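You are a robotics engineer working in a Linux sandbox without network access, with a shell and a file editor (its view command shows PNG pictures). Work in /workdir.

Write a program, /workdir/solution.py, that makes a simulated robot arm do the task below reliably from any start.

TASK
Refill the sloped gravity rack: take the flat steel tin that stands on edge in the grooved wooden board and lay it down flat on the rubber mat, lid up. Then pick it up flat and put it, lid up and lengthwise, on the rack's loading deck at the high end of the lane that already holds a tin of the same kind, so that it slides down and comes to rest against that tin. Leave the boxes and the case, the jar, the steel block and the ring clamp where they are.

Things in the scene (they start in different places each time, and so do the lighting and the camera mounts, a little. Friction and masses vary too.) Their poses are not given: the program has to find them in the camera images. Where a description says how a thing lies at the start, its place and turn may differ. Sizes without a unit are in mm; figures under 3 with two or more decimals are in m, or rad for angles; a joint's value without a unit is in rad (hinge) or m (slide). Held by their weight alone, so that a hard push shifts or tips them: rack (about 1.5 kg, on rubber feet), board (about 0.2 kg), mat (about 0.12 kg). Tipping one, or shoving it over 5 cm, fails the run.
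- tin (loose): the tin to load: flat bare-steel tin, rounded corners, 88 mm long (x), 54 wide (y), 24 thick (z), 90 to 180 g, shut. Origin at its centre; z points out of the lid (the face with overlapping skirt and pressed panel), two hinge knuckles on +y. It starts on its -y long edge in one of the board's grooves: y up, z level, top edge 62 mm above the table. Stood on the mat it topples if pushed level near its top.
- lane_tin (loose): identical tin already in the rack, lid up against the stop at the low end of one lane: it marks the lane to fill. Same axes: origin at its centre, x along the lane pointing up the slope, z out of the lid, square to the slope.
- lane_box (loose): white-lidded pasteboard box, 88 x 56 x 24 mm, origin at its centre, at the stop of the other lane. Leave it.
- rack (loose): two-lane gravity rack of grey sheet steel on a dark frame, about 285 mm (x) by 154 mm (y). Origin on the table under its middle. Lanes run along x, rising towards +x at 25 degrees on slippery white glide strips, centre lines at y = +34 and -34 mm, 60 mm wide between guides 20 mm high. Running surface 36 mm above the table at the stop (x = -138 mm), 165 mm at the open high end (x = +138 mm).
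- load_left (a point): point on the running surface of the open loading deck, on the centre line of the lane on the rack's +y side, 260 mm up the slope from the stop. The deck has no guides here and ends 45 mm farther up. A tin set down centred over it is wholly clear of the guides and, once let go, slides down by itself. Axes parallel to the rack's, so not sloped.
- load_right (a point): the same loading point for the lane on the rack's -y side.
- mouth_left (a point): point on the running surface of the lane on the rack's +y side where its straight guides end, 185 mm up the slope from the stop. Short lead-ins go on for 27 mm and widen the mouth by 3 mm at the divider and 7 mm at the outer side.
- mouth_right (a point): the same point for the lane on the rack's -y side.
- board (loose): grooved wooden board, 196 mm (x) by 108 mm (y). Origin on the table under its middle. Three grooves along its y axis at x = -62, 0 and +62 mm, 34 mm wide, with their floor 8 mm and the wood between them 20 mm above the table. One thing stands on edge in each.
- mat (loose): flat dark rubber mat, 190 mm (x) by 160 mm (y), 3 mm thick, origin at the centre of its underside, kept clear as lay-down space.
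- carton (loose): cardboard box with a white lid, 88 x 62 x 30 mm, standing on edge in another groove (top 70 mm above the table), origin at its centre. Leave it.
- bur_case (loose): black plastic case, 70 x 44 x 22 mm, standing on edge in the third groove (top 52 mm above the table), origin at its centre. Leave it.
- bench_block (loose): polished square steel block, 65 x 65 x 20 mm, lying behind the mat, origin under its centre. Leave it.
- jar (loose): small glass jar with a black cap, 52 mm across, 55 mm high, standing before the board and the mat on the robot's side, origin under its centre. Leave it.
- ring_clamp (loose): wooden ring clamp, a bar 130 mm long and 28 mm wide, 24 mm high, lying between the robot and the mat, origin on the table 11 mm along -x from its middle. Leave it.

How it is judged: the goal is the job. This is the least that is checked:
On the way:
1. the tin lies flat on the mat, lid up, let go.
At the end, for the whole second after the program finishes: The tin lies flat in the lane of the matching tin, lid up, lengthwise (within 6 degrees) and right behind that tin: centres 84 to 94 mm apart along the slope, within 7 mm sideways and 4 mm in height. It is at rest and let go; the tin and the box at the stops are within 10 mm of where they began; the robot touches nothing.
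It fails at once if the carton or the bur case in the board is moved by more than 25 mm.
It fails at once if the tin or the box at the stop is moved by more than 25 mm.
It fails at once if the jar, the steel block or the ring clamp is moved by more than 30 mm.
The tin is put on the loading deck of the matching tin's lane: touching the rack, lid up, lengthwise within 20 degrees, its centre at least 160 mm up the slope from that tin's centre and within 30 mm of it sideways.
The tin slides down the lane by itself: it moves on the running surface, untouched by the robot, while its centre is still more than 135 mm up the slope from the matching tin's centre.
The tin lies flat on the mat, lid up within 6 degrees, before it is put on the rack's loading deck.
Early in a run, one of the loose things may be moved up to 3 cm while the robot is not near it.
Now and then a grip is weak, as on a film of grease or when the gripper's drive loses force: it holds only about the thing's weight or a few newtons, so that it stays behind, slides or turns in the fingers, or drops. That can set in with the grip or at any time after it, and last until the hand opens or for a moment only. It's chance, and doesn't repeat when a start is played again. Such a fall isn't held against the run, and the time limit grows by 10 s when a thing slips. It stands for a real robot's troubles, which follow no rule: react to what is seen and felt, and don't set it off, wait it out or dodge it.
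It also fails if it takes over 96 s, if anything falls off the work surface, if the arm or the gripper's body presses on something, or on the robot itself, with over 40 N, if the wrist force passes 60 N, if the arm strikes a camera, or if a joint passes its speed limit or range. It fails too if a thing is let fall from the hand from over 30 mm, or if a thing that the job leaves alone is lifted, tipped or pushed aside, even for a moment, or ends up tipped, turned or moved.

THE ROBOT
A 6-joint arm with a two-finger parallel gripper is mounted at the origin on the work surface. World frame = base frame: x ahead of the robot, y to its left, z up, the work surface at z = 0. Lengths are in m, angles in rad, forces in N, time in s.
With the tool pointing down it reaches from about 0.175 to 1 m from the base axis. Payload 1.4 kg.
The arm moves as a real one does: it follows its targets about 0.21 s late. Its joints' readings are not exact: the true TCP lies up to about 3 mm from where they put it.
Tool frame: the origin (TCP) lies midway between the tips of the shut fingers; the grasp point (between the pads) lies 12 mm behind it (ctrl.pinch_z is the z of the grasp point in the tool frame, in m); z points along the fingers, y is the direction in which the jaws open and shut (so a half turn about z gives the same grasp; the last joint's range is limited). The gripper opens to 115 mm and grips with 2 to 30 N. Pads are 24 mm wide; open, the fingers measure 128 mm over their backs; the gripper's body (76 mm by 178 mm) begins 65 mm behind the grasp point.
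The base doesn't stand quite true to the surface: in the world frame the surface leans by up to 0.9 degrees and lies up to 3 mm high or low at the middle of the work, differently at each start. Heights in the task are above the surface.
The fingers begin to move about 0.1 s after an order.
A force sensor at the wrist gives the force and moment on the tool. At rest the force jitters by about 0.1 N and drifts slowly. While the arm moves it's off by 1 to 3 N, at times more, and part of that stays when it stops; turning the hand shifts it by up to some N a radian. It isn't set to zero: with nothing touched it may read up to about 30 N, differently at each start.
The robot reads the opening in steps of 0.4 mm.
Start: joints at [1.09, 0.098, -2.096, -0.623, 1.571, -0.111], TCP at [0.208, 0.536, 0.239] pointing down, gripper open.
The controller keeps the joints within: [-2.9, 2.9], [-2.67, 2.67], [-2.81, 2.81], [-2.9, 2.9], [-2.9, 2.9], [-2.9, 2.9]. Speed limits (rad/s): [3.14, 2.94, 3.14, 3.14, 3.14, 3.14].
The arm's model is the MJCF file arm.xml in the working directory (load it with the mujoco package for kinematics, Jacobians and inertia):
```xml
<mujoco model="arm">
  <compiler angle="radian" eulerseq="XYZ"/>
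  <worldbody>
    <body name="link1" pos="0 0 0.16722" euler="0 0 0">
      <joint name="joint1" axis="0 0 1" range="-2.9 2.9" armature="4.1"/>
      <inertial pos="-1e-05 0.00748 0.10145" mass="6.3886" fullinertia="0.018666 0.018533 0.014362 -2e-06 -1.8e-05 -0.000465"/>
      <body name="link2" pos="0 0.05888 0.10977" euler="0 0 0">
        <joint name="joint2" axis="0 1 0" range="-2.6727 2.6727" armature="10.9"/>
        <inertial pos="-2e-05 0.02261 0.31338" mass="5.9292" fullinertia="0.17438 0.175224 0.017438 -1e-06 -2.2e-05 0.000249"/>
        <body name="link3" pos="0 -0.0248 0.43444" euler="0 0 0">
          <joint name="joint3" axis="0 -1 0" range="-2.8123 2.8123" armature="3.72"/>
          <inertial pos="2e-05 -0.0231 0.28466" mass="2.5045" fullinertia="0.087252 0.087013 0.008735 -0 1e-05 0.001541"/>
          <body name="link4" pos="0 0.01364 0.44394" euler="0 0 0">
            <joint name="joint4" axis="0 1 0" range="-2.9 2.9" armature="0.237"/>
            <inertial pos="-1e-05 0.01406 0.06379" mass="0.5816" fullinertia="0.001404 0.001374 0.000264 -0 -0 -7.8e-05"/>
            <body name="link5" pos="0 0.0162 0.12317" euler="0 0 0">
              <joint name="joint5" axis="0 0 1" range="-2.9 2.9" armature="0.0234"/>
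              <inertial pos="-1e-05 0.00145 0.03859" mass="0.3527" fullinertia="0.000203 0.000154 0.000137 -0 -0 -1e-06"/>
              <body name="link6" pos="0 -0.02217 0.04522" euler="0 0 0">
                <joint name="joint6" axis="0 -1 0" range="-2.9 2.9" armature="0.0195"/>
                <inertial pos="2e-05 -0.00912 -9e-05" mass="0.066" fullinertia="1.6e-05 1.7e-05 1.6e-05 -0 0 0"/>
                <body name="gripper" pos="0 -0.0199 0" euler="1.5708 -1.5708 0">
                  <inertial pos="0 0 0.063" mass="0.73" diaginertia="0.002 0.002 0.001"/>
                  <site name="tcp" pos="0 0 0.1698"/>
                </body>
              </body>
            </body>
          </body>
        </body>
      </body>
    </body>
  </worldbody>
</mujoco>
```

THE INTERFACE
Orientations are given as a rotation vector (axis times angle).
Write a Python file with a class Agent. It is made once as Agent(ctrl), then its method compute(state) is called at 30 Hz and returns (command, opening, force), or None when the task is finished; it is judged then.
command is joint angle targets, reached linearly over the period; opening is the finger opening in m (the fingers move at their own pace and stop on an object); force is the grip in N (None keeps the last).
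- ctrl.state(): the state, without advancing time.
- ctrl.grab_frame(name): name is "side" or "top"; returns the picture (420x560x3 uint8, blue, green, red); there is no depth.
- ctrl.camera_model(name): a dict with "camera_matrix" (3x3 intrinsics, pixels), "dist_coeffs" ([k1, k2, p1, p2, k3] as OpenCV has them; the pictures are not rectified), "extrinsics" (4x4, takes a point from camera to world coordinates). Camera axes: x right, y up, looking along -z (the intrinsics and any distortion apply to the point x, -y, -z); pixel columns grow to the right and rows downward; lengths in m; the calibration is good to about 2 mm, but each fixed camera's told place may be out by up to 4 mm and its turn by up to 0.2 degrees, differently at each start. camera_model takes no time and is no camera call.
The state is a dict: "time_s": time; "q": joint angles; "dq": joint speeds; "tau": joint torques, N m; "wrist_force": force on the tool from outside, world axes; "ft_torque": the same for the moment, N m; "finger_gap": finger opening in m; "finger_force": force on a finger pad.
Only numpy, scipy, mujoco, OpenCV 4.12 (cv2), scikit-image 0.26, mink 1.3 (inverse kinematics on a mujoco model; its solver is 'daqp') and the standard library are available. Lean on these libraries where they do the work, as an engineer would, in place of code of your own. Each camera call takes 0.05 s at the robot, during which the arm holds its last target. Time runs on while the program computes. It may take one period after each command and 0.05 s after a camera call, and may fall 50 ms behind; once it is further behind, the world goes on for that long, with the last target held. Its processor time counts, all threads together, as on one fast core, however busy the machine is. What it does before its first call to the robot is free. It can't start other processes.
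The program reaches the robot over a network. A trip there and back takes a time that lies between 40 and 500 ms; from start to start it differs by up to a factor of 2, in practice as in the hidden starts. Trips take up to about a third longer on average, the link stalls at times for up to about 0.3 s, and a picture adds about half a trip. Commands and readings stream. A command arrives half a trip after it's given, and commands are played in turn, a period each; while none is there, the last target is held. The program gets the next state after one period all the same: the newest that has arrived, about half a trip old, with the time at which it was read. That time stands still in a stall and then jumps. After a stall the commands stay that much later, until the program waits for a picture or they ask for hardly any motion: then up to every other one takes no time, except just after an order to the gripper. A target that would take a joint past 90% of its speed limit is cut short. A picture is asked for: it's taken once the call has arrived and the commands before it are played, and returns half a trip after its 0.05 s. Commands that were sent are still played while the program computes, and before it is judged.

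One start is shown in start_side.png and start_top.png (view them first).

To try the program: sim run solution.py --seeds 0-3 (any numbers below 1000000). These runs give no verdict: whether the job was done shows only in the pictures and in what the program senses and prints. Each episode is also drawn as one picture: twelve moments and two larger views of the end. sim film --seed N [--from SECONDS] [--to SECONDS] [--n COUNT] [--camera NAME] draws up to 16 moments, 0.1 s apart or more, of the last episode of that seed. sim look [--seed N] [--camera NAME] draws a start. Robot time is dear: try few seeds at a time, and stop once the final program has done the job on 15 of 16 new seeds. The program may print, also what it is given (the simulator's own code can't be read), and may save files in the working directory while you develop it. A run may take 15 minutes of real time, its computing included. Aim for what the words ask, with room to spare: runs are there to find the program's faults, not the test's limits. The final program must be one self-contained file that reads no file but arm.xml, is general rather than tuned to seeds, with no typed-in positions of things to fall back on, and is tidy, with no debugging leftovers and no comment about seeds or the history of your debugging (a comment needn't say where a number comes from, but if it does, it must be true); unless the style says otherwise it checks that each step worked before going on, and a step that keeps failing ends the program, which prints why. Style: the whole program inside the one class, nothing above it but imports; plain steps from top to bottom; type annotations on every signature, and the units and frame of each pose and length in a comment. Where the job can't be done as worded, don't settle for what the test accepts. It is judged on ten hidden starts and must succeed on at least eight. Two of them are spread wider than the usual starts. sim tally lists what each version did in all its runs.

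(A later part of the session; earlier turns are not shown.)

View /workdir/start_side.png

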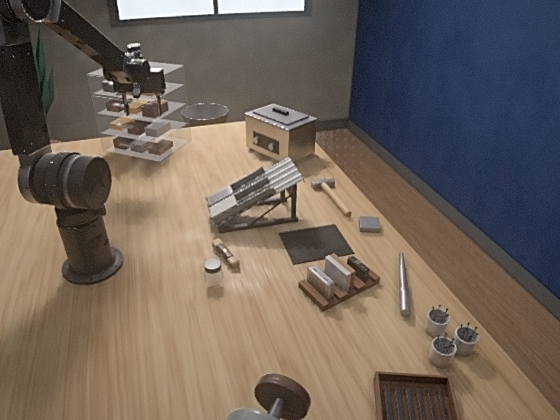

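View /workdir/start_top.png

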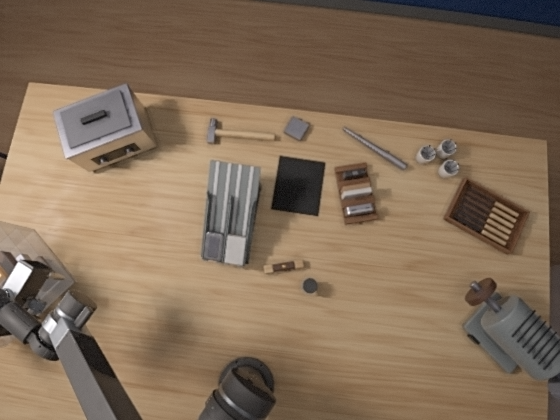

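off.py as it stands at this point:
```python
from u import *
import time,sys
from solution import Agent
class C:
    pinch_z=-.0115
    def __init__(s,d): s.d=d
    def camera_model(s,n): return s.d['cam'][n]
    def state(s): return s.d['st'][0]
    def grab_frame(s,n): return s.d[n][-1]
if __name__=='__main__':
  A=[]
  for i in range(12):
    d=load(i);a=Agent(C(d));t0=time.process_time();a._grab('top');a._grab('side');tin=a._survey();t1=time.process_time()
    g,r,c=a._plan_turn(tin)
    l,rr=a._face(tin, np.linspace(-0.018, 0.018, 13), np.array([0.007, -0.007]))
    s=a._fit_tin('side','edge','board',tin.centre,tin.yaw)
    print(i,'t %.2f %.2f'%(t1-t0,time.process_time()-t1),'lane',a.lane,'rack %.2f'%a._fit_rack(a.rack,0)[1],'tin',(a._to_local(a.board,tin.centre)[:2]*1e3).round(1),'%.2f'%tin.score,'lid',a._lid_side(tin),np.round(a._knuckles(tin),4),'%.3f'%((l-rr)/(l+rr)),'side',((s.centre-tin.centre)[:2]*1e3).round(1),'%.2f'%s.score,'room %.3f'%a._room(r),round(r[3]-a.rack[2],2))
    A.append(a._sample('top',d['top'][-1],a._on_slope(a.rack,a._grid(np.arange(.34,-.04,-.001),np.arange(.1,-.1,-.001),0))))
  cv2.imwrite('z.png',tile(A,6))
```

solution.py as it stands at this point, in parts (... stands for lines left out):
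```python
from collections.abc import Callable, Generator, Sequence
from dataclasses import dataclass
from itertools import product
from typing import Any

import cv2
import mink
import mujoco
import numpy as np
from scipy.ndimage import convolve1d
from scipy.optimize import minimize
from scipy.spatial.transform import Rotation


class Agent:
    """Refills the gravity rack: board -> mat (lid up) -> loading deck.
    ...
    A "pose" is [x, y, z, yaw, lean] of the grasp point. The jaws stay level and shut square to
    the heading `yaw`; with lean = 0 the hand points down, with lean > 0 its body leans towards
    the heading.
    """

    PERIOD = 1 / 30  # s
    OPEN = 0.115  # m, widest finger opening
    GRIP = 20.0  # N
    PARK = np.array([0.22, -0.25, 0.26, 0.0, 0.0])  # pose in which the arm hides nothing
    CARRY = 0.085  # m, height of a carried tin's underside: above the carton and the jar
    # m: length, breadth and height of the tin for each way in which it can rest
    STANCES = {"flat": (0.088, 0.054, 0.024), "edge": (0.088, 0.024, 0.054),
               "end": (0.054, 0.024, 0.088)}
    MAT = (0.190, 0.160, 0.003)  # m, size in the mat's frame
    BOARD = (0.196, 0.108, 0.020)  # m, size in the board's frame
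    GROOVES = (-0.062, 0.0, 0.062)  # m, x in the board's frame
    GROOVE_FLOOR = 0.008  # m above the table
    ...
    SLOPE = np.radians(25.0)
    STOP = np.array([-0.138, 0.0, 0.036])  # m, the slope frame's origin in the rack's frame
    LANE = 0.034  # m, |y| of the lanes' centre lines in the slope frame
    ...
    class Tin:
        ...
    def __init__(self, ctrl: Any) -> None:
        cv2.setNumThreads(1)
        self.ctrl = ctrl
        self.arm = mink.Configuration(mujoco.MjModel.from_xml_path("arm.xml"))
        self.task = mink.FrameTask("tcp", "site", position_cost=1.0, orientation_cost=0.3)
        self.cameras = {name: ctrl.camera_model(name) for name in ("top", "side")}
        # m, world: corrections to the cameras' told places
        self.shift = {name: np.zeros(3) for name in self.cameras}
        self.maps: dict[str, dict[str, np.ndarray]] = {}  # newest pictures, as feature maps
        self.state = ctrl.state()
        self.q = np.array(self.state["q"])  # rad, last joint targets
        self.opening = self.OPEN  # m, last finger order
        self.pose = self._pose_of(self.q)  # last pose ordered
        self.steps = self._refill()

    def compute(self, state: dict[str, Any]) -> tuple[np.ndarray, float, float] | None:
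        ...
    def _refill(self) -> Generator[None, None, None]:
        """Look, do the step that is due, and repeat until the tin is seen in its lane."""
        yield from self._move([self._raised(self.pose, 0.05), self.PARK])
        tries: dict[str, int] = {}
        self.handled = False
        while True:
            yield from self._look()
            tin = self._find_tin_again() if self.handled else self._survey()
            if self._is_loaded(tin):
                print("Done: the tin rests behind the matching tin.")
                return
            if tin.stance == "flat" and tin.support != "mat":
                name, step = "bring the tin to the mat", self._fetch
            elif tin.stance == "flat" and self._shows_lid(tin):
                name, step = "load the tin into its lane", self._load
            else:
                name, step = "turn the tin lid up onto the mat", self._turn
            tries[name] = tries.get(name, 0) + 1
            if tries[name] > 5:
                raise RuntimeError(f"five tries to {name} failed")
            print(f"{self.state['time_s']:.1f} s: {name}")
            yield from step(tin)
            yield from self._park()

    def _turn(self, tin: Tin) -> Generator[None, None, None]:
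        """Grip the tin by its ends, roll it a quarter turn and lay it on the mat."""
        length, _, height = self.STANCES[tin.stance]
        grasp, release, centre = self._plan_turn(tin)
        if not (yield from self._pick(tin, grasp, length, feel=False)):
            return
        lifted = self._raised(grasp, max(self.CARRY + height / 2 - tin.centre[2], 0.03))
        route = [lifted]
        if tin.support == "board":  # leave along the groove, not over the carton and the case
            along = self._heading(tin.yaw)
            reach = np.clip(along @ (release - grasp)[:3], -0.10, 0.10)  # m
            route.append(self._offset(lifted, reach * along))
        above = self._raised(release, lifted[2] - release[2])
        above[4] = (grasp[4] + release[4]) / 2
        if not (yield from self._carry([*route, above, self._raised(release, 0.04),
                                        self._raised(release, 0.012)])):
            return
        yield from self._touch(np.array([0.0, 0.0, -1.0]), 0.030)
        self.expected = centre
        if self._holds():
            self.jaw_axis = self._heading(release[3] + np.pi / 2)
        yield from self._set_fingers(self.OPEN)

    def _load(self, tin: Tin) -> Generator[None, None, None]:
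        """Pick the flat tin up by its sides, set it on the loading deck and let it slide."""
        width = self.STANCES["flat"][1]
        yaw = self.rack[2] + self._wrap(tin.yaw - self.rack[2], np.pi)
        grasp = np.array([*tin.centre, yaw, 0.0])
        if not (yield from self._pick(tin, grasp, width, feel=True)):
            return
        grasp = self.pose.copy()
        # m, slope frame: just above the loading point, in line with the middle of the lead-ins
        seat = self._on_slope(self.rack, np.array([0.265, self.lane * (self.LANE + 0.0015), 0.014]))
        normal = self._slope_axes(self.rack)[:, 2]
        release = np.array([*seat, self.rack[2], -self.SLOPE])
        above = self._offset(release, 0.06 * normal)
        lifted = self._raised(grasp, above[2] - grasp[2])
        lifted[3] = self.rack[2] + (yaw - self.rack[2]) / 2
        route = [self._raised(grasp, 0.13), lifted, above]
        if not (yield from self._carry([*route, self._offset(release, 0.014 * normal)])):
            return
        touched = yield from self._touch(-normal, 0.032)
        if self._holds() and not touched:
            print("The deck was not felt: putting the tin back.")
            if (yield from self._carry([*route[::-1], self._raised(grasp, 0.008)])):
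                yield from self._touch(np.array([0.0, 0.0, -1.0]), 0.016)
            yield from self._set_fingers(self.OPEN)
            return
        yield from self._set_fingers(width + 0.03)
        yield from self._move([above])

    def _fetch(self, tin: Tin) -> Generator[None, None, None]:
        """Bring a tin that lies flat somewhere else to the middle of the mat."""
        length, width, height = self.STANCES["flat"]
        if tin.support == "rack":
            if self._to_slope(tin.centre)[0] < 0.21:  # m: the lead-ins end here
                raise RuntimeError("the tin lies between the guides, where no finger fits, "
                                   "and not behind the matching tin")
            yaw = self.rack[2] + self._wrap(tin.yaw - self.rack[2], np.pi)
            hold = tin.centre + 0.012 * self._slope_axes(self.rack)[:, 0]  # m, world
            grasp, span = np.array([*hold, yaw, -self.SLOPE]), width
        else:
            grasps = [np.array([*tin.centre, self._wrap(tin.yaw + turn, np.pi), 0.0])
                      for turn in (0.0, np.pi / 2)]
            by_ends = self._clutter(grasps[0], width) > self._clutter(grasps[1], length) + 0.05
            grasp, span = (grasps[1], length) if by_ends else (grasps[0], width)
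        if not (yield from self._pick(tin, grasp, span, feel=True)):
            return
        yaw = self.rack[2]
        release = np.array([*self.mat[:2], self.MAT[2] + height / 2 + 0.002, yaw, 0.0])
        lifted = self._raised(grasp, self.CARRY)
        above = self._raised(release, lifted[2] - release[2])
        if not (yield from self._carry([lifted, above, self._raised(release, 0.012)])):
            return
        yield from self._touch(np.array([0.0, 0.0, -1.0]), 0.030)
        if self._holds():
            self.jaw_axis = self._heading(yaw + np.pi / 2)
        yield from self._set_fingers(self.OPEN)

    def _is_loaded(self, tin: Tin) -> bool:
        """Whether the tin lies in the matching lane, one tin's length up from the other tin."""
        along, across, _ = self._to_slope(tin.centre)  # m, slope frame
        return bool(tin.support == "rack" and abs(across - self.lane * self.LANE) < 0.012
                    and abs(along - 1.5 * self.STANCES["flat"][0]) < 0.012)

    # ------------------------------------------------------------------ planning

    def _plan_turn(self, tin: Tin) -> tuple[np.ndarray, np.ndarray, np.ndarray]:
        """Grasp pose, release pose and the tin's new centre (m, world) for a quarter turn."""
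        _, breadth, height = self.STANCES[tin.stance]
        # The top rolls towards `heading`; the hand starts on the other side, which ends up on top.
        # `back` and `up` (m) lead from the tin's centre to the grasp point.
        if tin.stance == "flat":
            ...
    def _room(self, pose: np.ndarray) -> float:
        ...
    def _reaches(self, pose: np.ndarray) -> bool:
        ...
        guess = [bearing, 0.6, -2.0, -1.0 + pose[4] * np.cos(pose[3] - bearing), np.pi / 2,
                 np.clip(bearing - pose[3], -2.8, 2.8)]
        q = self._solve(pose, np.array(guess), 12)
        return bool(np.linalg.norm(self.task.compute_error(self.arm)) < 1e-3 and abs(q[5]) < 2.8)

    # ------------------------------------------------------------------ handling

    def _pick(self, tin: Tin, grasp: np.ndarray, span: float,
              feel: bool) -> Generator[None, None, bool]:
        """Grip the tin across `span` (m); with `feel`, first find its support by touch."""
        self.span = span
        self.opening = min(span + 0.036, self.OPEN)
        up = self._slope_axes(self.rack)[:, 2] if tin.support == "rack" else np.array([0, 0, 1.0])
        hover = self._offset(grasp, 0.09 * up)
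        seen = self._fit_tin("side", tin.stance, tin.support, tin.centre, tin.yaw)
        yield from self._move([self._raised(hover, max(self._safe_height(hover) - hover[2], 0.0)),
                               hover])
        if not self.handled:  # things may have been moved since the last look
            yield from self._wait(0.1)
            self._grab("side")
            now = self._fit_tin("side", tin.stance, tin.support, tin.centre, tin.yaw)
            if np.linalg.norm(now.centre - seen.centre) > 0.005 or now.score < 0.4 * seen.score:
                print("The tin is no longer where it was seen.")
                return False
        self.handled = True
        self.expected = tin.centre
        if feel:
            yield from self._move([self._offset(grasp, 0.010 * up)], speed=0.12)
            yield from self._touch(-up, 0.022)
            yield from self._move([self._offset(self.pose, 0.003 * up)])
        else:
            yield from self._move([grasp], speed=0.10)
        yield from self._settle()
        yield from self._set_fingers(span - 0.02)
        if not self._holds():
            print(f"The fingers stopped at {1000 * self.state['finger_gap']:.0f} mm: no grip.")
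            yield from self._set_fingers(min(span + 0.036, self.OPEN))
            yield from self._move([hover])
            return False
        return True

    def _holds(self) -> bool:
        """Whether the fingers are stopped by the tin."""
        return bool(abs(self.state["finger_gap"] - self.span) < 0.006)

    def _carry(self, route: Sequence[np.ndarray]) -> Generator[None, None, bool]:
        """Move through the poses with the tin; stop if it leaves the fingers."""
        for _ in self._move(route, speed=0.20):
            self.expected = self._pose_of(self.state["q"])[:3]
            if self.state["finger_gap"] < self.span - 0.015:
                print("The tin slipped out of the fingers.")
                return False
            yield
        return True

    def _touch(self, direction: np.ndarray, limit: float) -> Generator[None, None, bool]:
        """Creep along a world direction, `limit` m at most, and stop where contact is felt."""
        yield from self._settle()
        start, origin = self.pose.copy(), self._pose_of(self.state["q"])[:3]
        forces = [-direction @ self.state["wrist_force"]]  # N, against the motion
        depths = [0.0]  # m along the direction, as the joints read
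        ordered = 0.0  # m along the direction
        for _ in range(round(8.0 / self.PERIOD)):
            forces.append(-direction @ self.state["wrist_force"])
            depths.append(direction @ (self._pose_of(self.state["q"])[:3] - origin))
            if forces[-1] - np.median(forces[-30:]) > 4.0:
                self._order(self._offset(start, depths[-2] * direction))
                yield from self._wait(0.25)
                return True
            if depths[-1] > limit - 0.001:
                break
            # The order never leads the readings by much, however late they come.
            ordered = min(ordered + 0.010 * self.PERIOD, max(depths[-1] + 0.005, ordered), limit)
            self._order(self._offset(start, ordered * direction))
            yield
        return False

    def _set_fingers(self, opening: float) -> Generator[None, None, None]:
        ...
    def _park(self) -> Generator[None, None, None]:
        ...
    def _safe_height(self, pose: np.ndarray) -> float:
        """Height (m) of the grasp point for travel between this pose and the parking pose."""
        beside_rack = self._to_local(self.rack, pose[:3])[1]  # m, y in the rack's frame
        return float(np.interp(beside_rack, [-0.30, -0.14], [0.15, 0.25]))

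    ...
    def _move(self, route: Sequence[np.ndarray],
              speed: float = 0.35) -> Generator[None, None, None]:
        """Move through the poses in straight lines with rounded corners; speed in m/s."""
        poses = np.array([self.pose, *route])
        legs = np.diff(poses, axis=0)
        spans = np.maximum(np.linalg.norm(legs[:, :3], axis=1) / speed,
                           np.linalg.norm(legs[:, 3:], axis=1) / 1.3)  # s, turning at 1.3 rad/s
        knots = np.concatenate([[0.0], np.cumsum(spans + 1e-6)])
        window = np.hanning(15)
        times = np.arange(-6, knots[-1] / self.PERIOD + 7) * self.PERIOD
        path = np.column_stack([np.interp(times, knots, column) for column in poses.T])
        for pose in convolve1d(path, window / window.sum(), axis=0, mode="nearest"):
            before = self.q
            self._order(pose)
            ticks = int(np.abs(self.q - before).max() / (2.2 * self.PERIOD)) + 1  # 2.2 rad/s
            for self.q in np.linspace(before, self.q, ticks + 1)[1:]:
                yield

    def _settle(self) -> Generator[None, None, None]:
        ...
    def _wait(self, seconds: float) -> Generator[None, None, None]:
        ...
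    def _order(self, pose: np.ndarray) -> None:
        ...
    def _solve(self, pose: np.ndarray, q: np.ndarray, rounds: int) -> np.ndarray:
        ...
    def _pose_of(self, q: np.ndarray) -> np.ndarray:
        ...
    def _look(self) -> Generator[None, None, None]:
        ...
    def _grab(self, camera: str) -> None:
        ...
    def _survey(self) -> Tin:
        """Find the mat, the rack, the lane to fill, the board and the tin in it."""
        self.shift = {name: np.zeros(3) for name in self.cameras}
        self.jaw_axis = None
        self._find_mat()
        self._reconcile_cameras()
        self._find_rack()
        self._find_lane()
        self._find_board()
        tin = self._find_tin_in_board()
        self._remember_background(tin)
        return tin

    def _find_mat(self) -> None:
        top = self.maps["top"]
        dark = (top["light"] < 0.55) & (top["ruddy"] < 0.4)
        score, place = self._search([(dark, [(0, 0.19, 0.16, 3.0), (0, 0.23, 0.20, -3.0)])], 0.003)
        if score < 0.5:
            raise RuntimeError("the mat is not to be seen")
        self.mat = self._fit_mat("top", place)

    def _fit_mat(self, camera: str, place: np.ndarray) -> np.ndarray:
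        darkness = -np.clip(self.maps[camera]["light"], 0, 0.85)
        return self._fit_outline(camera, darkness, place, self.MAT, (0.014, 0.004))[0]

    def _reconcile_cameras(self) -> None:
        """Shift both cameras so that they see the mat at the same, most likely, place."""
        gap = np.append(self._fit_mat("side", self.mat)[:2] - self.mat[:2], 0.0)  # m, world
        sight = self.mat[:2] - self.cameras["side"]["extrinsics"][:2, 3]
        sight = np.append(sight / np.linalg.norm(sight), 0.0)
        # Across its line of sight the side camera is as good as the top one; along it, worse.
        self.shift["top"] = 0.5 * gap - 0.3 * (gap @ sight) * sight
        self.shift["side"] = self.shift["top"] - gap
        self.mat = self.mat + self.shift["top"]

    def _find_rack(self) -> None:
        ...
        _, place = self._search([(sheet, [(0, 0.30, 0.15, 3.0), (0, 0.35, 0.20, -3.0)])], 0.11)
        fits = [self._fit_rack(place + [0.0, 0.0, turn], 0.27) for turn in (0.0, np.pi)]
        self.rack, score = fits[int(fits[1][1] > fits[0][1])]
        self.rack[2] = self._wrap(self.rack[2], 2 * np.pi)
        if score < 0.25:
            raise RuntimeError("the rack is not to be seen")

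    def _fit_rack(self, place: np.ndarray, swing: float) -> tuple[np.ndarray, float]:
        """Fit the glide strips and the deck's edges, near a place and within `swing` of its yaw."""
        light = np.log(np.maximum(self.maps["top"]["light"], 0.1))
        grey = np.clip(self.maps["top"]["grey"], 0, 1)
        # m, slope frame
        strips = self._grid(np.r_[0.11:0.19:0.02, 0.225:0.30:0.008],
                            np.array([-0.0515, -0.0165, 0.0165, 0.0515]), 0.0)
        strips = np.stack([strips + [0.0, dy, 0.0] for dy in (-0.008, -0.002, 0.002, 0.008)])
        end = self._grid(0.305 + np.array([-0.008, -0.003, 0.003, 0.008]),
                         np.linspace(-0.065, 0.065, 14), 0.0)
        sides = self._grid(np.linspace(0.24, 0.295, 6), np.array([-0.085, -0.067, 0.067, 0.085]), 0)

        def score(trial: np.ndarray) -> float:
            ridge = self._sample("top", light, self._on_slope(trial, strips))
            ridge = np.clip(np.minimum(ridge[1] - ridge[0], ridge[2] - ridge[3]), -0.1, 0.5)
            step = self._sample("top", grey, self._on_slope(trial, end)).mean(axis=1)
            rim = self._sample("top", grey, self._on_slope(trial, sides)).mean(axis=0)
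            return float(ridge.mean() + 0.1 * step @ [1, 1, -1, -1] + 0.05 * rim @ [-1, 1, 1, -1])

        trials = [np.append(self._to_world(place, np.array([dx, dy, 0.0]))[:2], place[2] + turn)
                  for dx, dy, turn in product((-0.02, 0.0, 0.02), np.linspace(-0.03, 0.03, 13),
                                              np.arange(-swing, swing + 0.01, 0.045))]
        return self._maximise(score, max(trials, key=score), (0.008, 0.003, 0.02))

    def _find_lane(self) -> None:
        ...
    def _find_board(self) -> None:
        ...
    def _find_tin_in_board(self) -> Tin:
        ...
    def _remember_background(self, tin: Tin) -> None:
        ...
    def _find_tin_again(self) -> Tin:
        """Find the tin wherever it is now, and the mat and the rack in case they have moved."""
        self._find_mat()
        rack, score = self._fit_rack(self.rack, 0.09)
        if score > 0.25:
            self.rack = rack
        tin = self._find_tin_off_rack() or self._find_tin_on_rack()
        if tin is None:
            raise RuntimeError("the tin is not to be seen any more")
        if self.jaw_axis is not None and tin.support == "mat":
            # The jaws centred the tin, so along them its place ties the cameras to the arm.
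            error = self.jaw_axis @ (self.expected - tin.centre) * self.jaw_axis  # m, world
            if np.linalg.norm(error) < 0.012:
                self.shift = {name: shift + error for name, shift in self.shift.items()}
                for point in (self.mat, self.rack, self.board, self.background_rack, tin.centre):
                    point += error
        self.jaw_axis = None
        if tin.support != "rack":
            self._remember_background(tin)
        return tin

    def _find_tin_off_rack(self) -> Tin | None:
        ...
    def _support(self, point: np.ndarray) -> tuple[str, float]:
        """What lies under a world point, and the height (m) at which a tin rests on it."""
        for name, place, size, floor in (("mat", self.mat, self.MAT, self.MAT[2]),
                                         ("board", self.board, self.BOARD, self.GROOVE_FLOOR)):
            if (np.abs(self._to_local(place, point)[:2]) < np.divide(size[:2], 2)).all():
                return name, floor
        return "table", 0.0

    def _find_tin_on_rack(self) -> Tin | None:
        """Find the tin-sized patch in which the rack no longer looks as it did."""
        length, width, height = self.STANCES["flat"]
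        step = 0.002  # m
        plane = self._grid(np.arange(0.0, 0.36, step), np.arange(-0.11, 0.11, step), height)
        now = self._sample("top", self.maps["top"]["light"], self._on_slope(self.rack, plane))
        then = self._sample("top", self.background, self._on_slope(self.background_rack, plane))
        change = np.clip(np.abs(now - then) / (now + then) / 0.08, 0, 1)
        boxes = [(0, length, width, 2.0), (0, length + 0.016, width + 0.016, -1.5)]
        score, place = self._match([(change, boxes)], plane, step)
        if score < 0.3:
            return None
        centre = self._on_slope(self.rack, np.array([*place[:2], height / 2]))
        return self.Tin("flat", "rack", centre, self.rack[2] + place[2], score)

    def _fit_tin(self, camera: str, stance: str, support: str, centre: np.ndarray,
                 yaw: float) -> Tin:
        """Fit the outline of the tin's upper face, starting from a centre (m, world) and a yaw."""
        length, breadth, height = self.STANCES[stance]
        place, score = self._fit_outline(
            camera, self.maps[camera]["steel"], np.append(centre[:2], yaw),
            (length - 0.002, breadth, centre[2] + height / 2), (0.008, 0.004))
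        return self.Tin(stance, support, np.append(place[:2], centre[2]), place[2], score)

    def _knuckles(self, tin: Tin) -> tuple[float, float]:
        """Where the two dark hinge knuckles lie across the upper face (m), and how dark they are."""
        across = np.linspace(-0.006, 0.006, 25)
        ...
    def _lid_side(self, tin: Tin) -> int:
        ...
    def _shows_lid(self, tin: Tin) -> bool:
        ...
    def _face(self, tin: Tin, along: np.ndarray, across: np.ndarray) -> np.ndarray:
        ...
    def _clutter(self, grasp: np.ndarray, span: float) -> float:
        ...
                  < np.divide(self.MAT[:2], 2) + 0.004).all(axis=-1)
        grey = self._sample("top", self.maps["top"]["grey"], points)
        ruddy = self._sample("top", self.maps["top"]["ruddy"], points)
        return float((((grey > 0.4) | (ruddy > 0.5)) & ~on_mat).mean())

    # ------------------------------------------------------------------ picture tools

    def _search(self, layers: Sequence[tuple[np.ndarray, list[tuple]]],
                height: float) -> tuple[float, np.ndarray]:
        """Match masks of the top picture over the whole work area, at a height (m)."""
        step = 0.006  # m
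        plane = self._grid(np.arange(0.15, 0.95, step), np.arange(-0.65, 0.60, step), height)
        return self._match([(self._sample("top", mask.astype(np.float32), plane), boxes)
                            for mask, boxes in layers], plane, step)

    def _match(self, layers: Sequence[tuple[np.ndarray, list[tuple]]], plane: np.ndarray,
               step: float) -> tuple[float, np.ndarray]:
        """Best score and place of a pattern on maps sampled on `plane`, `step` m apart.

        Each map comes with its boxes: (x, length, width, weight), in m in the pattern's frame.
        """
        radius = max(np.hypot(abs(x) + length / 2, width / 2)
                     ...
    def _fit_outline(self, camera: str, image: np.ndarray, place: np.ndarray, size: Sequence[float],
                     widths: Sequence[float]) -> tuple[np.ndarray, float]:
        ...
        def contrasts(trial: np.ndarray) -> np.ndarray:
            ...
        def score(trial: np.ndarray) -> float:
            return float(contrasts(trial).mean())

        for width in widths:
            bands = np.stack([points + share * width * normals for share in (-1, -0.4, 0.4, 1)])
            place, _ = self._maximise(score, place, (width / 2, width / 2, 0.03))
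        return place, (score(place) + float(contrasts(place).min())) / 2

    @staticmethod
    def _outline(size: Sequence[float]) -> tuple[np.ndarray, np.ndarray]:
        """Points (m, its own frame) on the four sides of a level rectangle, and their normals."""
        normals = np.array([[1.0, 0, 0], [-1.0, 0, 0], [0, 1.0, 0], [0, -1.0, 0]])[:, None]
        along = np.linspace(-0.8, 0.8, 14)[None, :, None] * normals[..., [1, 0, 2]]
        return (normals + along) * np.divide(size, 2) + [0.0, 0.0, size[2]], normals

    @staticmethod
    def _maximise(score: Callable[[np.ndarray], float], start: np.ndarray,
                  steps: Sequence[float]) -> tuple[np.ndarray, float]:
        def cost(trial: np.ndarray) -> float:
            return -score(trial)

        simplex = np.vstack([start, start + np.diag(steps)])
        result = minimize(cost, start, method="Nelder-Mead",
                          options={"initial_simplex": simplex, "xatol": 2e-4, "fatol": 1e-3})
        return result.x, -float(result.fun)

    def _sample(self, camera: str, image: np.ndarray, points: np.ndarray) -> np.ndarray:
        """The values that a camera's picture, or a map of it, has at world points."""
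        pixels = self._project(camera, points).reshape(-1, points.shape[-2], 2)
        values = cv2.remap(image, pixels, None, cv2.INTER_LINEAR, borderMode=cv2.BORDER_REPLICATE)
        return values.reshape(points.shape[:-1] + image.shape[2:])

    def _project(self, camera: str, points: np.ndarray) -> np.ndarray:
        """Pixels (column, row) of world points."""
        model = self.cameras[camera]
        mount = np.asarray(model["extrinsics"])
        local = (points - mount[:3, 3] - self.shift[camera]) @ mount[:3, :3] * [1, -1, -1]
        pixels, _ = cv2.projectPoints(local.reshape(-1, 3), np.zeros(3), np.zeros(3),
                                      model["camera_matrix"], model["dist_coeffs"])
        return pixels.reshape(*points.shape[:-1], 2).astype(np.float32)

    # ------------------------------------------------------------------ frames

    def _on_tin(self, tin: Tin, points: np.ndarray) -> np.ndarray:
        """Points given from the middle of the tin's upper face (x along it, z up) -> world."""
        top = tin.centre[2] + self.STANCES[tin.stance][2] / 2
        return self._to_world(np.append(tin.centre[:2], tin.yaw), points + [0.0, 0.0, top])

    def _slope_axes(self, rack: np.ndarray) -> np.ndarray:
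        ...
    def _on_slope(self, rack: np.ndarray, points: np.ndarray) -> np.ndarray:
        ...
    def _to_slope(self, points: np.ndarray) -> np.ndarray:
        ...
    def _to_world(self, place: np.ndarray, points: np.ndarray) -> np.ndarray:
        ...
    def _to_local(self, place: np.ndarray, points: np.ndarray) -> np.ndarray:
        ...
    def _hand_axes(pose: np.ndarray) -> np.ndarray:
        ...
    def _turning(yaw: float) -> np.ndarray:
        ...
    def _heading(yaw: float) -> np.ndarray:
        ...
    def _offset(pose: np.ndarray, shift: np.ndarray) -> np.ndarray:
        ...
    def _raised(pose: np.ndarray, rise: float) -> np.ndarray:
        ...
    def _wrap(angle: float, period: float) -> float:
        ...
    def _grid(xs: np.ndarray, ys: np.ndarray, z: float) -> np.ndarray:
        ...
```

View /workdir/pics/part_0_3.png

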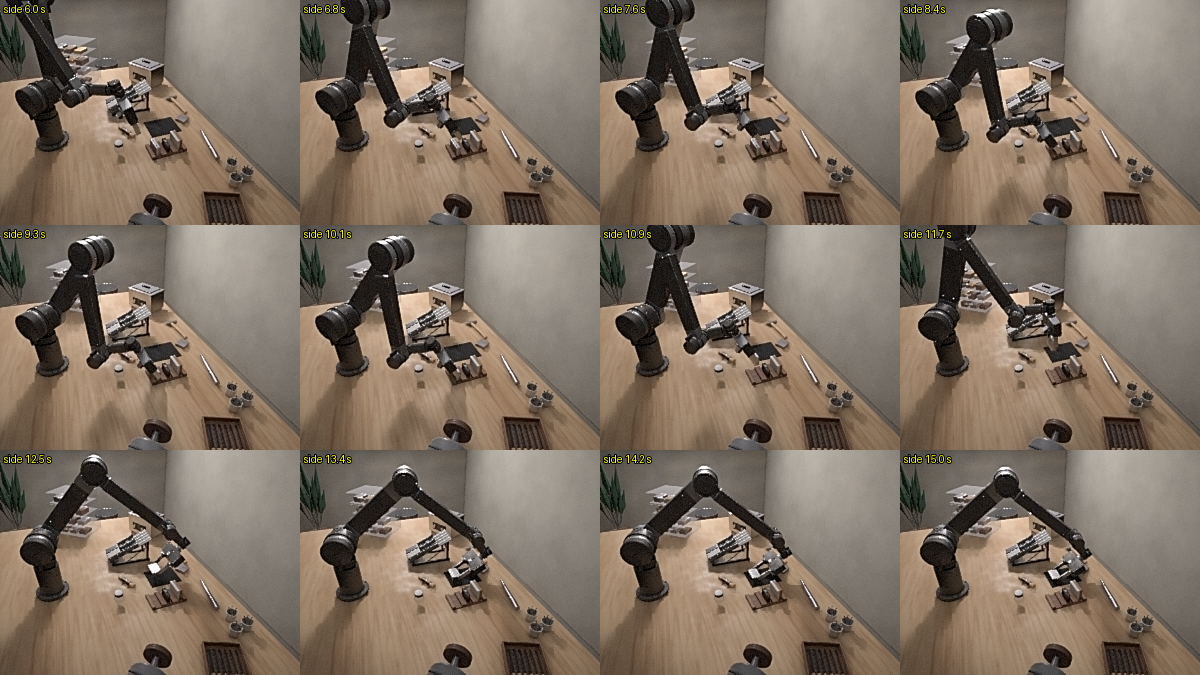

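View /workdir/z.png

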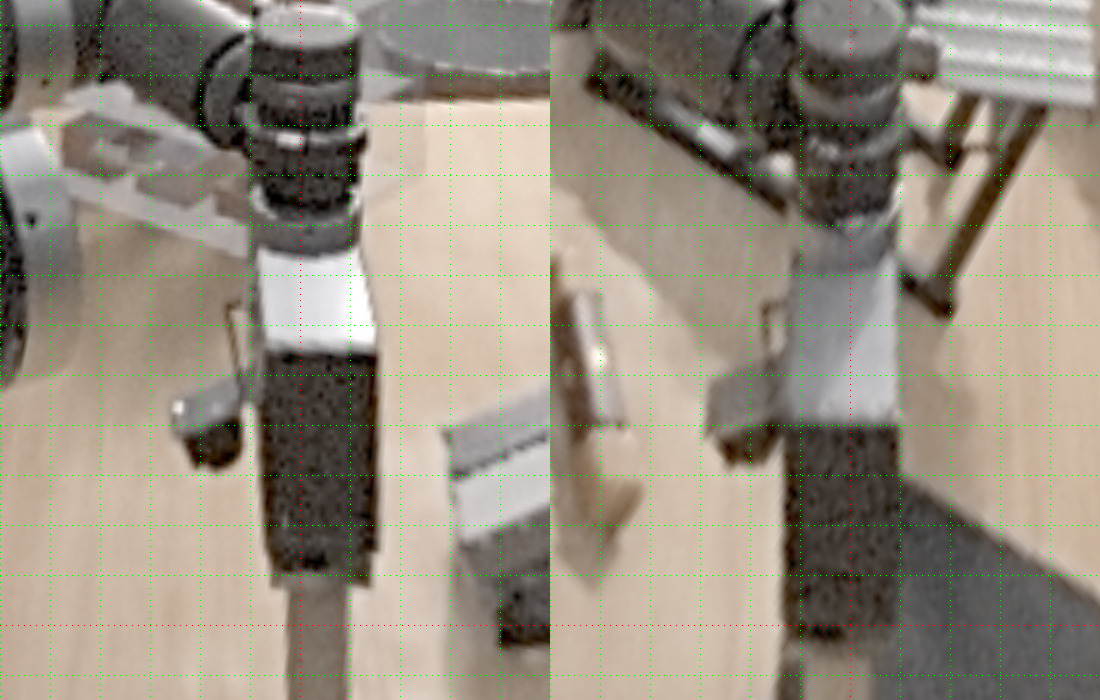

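```bash
cd /workdir; cat > ed.py <<'E'
import re
class Ed:
    def __init__(s): s.t=open('solution.py').read()
    def rep(s,a,b):
        assert s.t.count(a)==1,(s.t.count(a),a); s.t=s.t.replace(a,b)
    def fn(s,name,new):
        m=re.search(r'    def '+name+r'\(.*?\n(?=\n    (def |@|# ---))',s.t,re.S); assert m,name
        s.t=s.t[:m.start()]+new.strip('\n')+'\n'+s.t[m.end():]
    def save(s): open('solution.py','w').write(s.t)
E
python - <<'E'
from ed import Ed
e=Ed()
e.rep("GRIP = 20.0","GRIP = 16.0")
e.rep("[0.22, -0.25, 0.26, 0.0, 0.0]","[0.22, -0.29, 0.26, 0.0, 0.0]")
e.rep('''    CARRY = ''','''    UP = np.array([0.0, 0.0, 1.0])
    CARRY = ''')
e.fn('_turn','''
    def _turn(self, tin: Tin) -> Generator[None, None, None]:
        """Grip the tin by its ends, roll it a quarter turn and set it on the mat."""
        length, _, height = self.STANCES[tin.stance]
        grasp = self._turning_grasp(tin)
        if not self._reaches(grasp):
            yield from self._fetch(tin)
            return
        if not (yield from self._pick(tin, grasp, length, feel=False)):
            return
        release, centre = self._turning_release(tin, grasp)
        lifted = self._raised(grasp, self.CARRY + height / 2 - tin.centre[2])
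        route = [lifted]
        if tin.support == "board":  # leave along the groove, not over the carton and the case
            along = self._heading(tin.yaw)
            reach = np.clip(along @ (release - grasp)[:3], -0.10, 0.10)  # m
            route.append(self._offset(lifted, reach * along))
        above = self._raised(release, lifted[2] - release[2])
        above[4] = (grasp[4] + release[4]) / 2
        yield from self._set_on_mat([*route, above, self._raised(release, 0.04)], release, centre)
''')
e.fn('_load','''
    def _load(self, tin: Tin) -> Generator[None, None, None]:
        """Pick the flat tin up by its sides, set it on the loading deck and let it slide."""
        width = self.STANCES["flat"][1]
        yaw = self.rack[2] + self._wrap(tin.yaw - self.rack[2], np.pi)
        if not (yield from self._pick(tin, np.array([*tin.centre, yaw, 0.0]), width, feel=True)):
            return
        grasp = self.pose
        # m, slope frame: over the loading point, in line with the middle of the lead-ins
        seat = np.array([0.265, self.lane * (self.LANE + 0.0015), 0.014])
        release = np.array([*self._on_slope(self.rack, seat), self.rack[2], -self.SLOPE])
        normal = self._slope_axes(self.rack)[:, 2]
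        above = self._offset(release, 0.06 * normal)
        lifted = self._raised(grasp, above[2] - grasp[2])
        lifted[3] = (yaw + self.rack[2]) / 2
        route = [self._raised(grasp, 0.14), lifted, above]
        if not (yield from self._carry([*route, self._offset(release, 0.011 * normal)])):
            return
        if not (yield from self._touch(-normal, 0.026)) and self._holds():
            print("The deck was not felt: putting the tin back.")
            yield from self._set_on_mat(route[::-1], grasp, tin.centre)
            return
        yield from self._set_fingers(width + 0.03)
        yield from self._move([above])
''')
e.fn('_fetch','''
    def _fetch(self, tin: Tin) -> Generator[None, None, None]:
        """Bring a tin that lies or stands awkwardly to the middle of the mat, the same way up."""
        length, breadth, height = self.STANCES[tin.stance]
        flat = tin.stance == "flat"
        rise = max(height / 2 - 0.015, 0.002)  # m from the tin's centre up to the grasp point
        by_sides, by_ends = (np.array([*(tin.centre + rise * self.UP),
                                       self._wrap(tin.yaw + turn, np.pi), 0.0])
                             for turn in (0.0, np.pi / 2))
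        if tin.support == "rack":
            if self._to_slope(tin.centre)[0] < 0.21:  # m: the lead-ins end here
                raise RuntimeError("the tin lies between the guides, where no finger fits, "
                                   "and not behind the matching tin")
            grasp, span = self._offset(by_sides, 0.012 * self._slope_axes(self.rack)[:, 0]), breadth
            grasp[4] = -self.SLOPE
        elif flat and self._clutter(by_sides, breadth) < self._clutter(by_ends, length) + 0.05:
            grasp, span = by_sides, breadth
        else:
            grasp, span = by_ends, length
        if not (yield from self._pick(tin, grasp, span, feel=flat)):
            return
        centre = np.append(self.mat[:2], self.MAT[2] + height / 2)  # m, world
        # A standing tin is set sideways on, so that the hand can lean to either of its faces.
        yaw = self.rack[2] if flat else np.copysign(np.pi / 2, grasp[3])
        release = np.array([*(centre + rise * self.UP), yaw, 0.0])
        lifted = self._raised(grasp, self.CARRY)
        yield from self._set_on_mat([lifted, self._raised(release, lifted[2] - release[2])],
                                    release, centre)
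''')
e.fn('_plan_turn','''
    def _turning_grasp(self, tin: Tin) -> np.ndarray:
        """The pose in which to grip the tin's ends, leaning to the face that is to come on top.

        Of the two leans of a quarter turn, the steep one is always the positive one, which
        keeps the wrist and the bracket on the gripper's side off the table.
        """
        if tin.stance == "flat":
            yaw = self._wrap(tin.yaw + np.pi / 2, np.pi)
            lean, ahead, rise = np.radians(60), 0.012, 0.009  # m from the tin's centre
        else:
            yaw = self._wrap(tin.yaw - self._lid_side(tin) * np.pi / 2, 2 * np.pi)
            lean, ahead, rise = np.radians(-30), -0.006, self.STANCES[tin.stance][2] / 2 - 0.014
        bearing = np.arctan2(tin.centre[1], tin.centre[0])
        point = tin.centre + ahead * self._heading(yaw) + rise * self.UP
        return np.array([*point, bearing + self._wrap(yaw - bearing, 2 * np.pi), lean])

    def _turning_release(self, tin: Tin, grasp: np.ndarray) -> tuple[np.ndarray, np.ndarray]:
        """The pose that ends the quarter turn on the mat, and the tin's centre there (m, world)."""
        roll = -np.copysign(np.pi / 2, grasp[4])
        in_hand = (tin.centre - grasp[:3]) @ self._hand_axes(grasp)  # m, tool axes
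        z = self.MAT[2] + self.STANCES[tin.stance][1] / 2  # m
        # A tin that is being stood up is set askew, so that the last joint reaches the next grasp.
        swings = (-75, -60, 60, 75) if tin.stance == "flat" else (0, -15, 15, -30, 30, -45, 45)
        costs, plans = [], []
        for swing, dx, dy in product(np.radians(swings), (-0.025, 0.0, 0.025),
                                     np.linspace(-0.018, 0.018, 5)):  # dx, dy: m, mat's frame
            centre = self._to_world(self.mat, np.array([dx, dy, z]))
            release = np.array([*centre, self.rack[2] + swing, grasp[4] + roll])
            release[:3] -= self._hand_axes(release) @ in_hand
            costs.append(abs(swing) + 4 * abs(dy) + dx - 100 * min(self._room(release), 0.025))
            plans.append((release, centre))
        for index in np.argsort(costs):
            if self._room(plans[index][0]) > 0.005 and self._reaches(plans[index][0]):
                return plans[index]
        raise RuntimeError("there is no room by the mat to turn the tin over")
''')
e.fn('_pick','''
    def _pick(self, tin: Tin, grasp: np.ndarray, span: float,
              feel: bool) -> Generator[None, None, bool]:
        """Grip the tin across `span` (m); with `feel`, first find its support by touch."""
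        self.span = span
        self.opening = wide = min(span + 0.030, self.OPEN)
        up = self._slope_axes(self.rack)[:, 2] if tin.support == "rack" else self.UP
        hover = self._raised(grasp, max(self._safe_height(grasp) - grasp[2], 0.09))
        route = [hover, self._offset(grasp, 0.05 * up)]
        if not self.handled:
            yield from self._move([route.pop(0)])
            yield from self._wait(0.15)
            if not self._still_there(tin):
                print("The tin is no longer where it was seen.")
                return False
        self.handled, self.expected = True, tin.centre
        yield from self._move([*route, self._offset(grasp, 0.009 * up) if feel else grasp])
        if feel:
            yield from self._touch(-up, 0.020)
            self._order(self._offset(self.pose, 0.002 * up))
        else:
            yield from self._settle()
        yield from self._set_fingers(span - 0.02)
        if not self._holds():
            print(f"The fingers stopped at {1000 * self.state['finger_gap']:.0f} mm: no grip.")
            yield from self._set_fingers(wide)
            return False
        return True

    def _set_on_mat(self, route: Sequence[np.ndarray], release: np.ndarray,
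                    centre: np.ndarray) -> Generator[None, None, None]:
        """Carry the tin along a route, lower it by touch at `centre` (m, world) and let go."""
        if not (yield from self._carry([*route, self._raised(release, 0.011)])):
            return
        if not (yield from self._touch(-self.UP, 0.026)):
            print("The mat was not felt.")
        self.expected = centre
        if self._holds():
            self.jaw_axis = self._heading(release[3] + np.pi / 2)
        yield from self._set_fingers(min(self.span + 0.030, self.OPEN))
''')
e.rep("self._move(route, speed=0.20)","self._move(route, speed=0.22)")
e.rep('''            if forces[-1] - np.median(forces[-30:]) > 4.0:
                self._order(self._offset(start, depths[-2] * direction))
                yield from self._wait(0.25)
                return True''','''            if forces[-1] - np.median(forces[-60:]) > 3.0:
                self._order(self._offset(start, (depths[-1] - 0.0003) * direction))
                yield from self._wait(0.15)
                return True''')
e.rep('''        start, origin = self.pose.copy(), self._pose_of(self.state["q"])[:3]
        forces = [-direction @ self.state["wrist_force"]]  # N, against the motion
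        depths = [0.0]  # m along the direction, as the joints read
''','''        start = self.pose
        forces = []  # N, against the motion
''')
e.rep('''            depths.append(direction @ (self._pose_of(self.state["q"])[:3] - origin))
''','''            depth = direction @ (self._pose_of(self.state["q"]) - start)[:3]  # m, as read
''')
e.t=e.t.replace("depths[-1]","depth")
e.rep("ordered + 0.010 * self.PERIOD, max(depth + 0.005, ordered)","ordered + 0.007 * self.PERIOD, max(depth + 0.0028, ordered)")
e.rep("[0.15, 0.25]","[0.19, 0.25]")
e.rep('''        """Move through the poses in straight lines with rounded corners; speed in m/s."""
        poses = np.array([self.pose, *route])
        legs = np.diff(poses, axis=0)
        spans = np.maximum(np.linalg.norm(legs[:, :3], axis=1) / speed,
                           np.linalg.norm(legs[:, 3:], axis=1) / 1.3)  # s, turning at 1.3 rad/s
''','''        """Move through the poses in straight lines with rounded corners; speed in m/s."""
        poses = np.array([self.pose, *route])
        legs = np.diff(poses, axis=0)
        spans = np.maximum(np.linalg.norm(legs[:, :3], axis=1) / speed,
                           np.linalg.norm(legs[:, 3:], axis=1) / 1.3)  # s, turning at 1.3 rad/s
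        spans[-1] = max(spans[-1], 0.45)  # a short last leg is a slow approach
''')
e.fn('_look','''
    def _still_there(self, tin: Tin) -> bool:
        """From above the tin, check that it has not been moved, and follow the mat and the rack."""
        seen = self._fit_tin("side", tin.stance, tin.support, tin.centre, tin.yaw)
        self._grab("top")
        self._follow_rack()
        mat, score = self._fit_mat("top", self.mat)
        if score > 0.8 * self.mat_score:  # otherwise the arm hides part of it
            self.mat = mat
        self._grab("side")
        now = self._fit_tin("side", tin.stance, tin.support, tin.centre, tin.yaw)
        return bool(np.linalg.norm(now.centre - seen.centre) < 0.005
                    and now.score > 0.4 * seen.score)
''')
e.rep("            yield from self._look()\n","            yield from self._wait(0.1)\n")
e.rep('''        self.shift = {name: np.zeros(3) for name in self.cameras}
        self.jaw_axis = None
''','''        self.shift = {name: np.zeros(3) for name in self.cameras}
        self._grab("side")
        self._grab("top")
''')
e.rep('''        self.handled = False
        while''','''        while''')
e.rep('''        self.steps = self._refill()
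''','''        self.handled = False  # whether the fingers have been at the tin yet
        self.jaw_axis: np.ndarray | None = None  # world, set when the tin was just put on the mat
        self.steps = self._refill()
''')
e.rep('self.mat = self._fit_mat("top", place)','self.mat, self.mat_score = self._fit_mat("top", place)')
e.rep('place: np.ndarray) -> np.ndarray:\n        darkness','place: np.ndarray) -> tuple[np.ndarray, float]:\n        darkness')
e.rep("(0.014, 0.004))[0]","(0.03, 0.012, 0.004))")
e.rep('self._fit_mat("side", self.mat)[:2] - self.mat[:2], 0.0)  # m, world','self._fit_mat("side", self.mat)[0][:2] - self.mat[:2], 0.0)  # m, world')
e.rep('''        self._find_mat()
        rack, score = self._fit_rack(self.rack, 0.09)
        if score > 0.25:
            self.rack = rack
''','''        self._grab("top")
        self._find_mat()
        self._follow_rack()
''')
e.rep('''    def _fit_rack(''','''    def _follow_rack(self) -> None:
        rack, score = self._fit_rack(self.rack, 0.09)
        if score > 0.25:
            self.rack = rack
        else:
            self._find_rack()

    def _fit_rack(''')
e.fn('_find_tin_on_rack','''
    def _find_tin_on_rack(self) -> Tin | None:
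        """Find the patch of the rack that has changed and now looks like the matching tin."""
        length, width, height = self.STANCES["flat"]
        step = 0.002  # m
        plane = self._grid(np.arange(0.06, 0.36, step), np.arange(-0.11, 0.11, step), height)
        patch = self._kernel_grid(step, 0.064) + [length / 2, self.lane * self.LANE, height]
        light = self.maps["top"]["light"]
        now = self._sample("top", light, self._on_slope(self.rack, plane))
        then = self._sample("top", self.background, self._on_slope(self.background_rack, plane))
        model = self._sample("top", light, self._on_slope(self.rack, patch))
        now, then, model = (np.tanh(8 * (image / cv2.GaussianBlur(image, (0, 0), 3) - 1))
                            for image in (now, then, model))
        kernel = model * self._boxes([(0, length + 0.002, width + 0.002, 1.0)], step, 0.064)
        kernel /= (kernel * model).sum()
        cover = self._boxes([(0, length, width, 1.0)], step, 0.064)
        score, place = self._match([(now, kernel), (np.abs(now - then), cover)], plane, step)
        if score < 0.6:
            return None
        centre = self._on_slope(self.rack, np.array([*place[:2], height / 2]))
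        return self.Tin("flat", "rack", centre, self.rack[2] + place[2], score)
''')
e.fn('_search','''
    def _search(self, layers: Sequence[tuple[np.ndarray, list[tuple]]],
                height: float) -> tuple[float, np.ndarray]:
        """Match patterns of boxes to masks of the top picture, anywhere at a height (m)."""
        step = 0.006  # m
        plane = self._grid(np.arange(0.15, 0.95, step), np.arange(-0.65, 0.60, step), height)
        return self._match([(self._sample("top", mask.astype(np.float32), plane),
                             self._boxes(boxes, step, 0.21)) for mask, boxes in layers],
                           plane, step)
''')
e.fn('_match','''
    @staticmethod
    def _match(layers: Sequence[tuple[np.ndarray, np.ndarray]], plane: np.ndarray) -> tuple[float, np.ndarray]:
        """Best score and place of kernels, turned together, on their maps sampled on `plane`."""
        best_score, best_place = -np.inf, np.zeros(3)
        for degrees in range(-90, 90, 6):
            scores = sum(cv2.filter2D(image, -1, rotate(kernel, degrees, reshape=False, order=1),
                                      borderType=cv2.BORDER_REPLICATE) for image, kernel in layers)
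            if scores.max() > best_score:
                cell = np.unravel_index(scores.argmax(), scores.shape)
                best_score = float(scores.max())
                best_place = np.append(plane[cell][:2], np.radians(degrees))
        return best_score, best_place

    def _boxes(self, boxes: Sequence[tuple], step: float, radius: float) -> np.ndarray:
        """A kernel that sums weighted means over boxes (x, length, width, weight; m, own frame)."""
        x, y, _ = np.moveaxis(self._kernel_grid(step, radius), -1, 0)
        kernel = np.zeros(x.shape)
        for middle, length, width, weight in boxes:
            outside = np.maximum(np.abs(x - middle) - length / 2, np.abs(y) - width / 2)
            box = np.clip(0.5 - outside / step, 0, 1)
            kernel += weight * box / box.sum()
        return kernel

    def _kernel_grid(self, step: float, radius: float) -> np.ndarray:
        """A square of points `step` m apart that reaches `radius` m each way from the origin."""
        offsets = step * np.arange(-round(radius / step), round(radius / step) + 1)
        return self._grid(offsets, offsets, 0.0)
''')
e.rep("def _match(layers: Sequence[tuple[np.ndarray, np.ndarray]], plane","def _match(layers: Sequence[tuple[np.ndarray, np.ndarray]],\n               plane")
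e.rep("cover)], plane, step)","cover)], plane)")
e.rep("in layers],\n                           plane, step)","in layers], plane)")
e.rep("import convolve1d","import convolve1d, rotate")
e.save()
E
sed -i 's/g,r,c=a._plan_turn(tin)/g=a._turning_grasp(tin);assert a._reaches(g);r,c=a._turning_release(tin,g)/' off.py; python off.py
cat > rp.py <<'E'
from off import *
class R(C):
    def __init__(s,d): s.d=d; s.q={k:[f for n,i,f in d['fr'] if n==k] for k in('top','side')}
    def grab_frame(s,n): return s.q[n].pop(0)
if __name__=='__main__':
    L=pickle.load(open('log/s3.pkl','rb'));a=Agent(R(L));t=a._survey()
    for a.expected,a.jaw_axis in L['exp']:
        t0=time.process_time();t=a._find_tin_again();print(t,a._to_slope(t.centre),time.process_time()-t0)
E
python rp.py
```

```text
0 t 1.16 0.05 lane 1 rack 0.43 tin [52.6 -1.9] 0.33 lid 1 [0.0004 0.1337] 0.077 side [-2.2 -6.5] 0.31 room 0.056 0.0
1 t 1.18 0.05 lane 1 rack 0.62 tin [-59.1  10.5] 0.28 lid 1 [0.0021 0.14  ] 0.054 side [1.8 0.8] 0.27 room 0.084 0.0
2 t 1.21 0.06 lane 1 rack 0.52 tin [-0.4  6.3] 0.36 lid 1 [0.0013 0.172 ] 0.069 side [-1.7 -6.6] 0.43 room 0.033 0.0
3 t 1.17 0.05 lane 1 rack 0.59 tin [-63.4   5.7] 0.39 lid 1 [0.0013 0.0983] 0.074 side [ 0.3 -2.1] 0.24 room 0.049 0.0
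4 t 1.14 0.05 lane 1 rack 0.52 tin [-6.6  9.7] 0.41 lid 1 [0.0019 0.1755] 0.111 side [ 2.7 -1.7] 0.38 room 0.066 0.0
5 t 1.15 0.05 lane 1 rack 0.65 tin [63.5  6.5] 0.29 lid 1 [0.0013 0.132 ] 0.084 side [ 1.6 -4.6] 0.27 room 0.071 0.0
6 t 1.12 0.05 lane 1 rack 0.43 tin [-64.1   8.1] 0.32 lid 1 [0.0011 0.1762] 0.057 side [-1.5 -1.2] 0.23 room 0.031 0.0
7 t 1.11 0.05 lane -1 rack 0.51 tin [-64.    2.7] 0.38 lid 1 [0.0003 0.1431] 0.105 side [-1.3 -7.4] 0.34 room 0.088 0.0
8 t 1.06 0.05 lane 1 rack 0.53 tin [60.6 -0.5] 0.40 lid 1 [0.0003 0.1488] 0.069 side [ 0.9 -0.7] 0.26 room 0.090 0.0
9 t 1.07 0.04 lane -1 rack 0.59 tin [2.7 6.1] 0.37 lid 1 [0.0016 0.1673] 0.035 side [1.7 0.6] 0.24 room 0.031 0.0
10 t 1.09 0.05 lane 1 rack 0.54 tin [60.   7.5] 0.35 lid 1 [0.0003 0.1444] 0.109 side [ 0.2 -4.8] 0.30 room 0.032 0.0
11 t 1.08 0.05 lane -1 rack 0.57 tin [-6.6  4.7] 0.39 lid 1 [0.0017 0.1546] 0.049 side [ 1.1 -5. ] 0.35 room 0.028 0.0
Agent.Tin(stance='flat', support='mat', centre=array([ 0.5737, -0.0701,  0.015 ]), yaw=np.float64(1.5358384172239246), score=0.35379206109791994) [ 0.2033 -0.2645 -0.118 ] 0.36840599399999974
Agent.Tin(stance='flat', support='rack', centre=array([0.4663, 0.2351, 0.1027]), yaw=np.float64(-0.04093872276936193), score=1.3718655109405518) [0.132 0.036 0.012] 0.42977790800000015
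```

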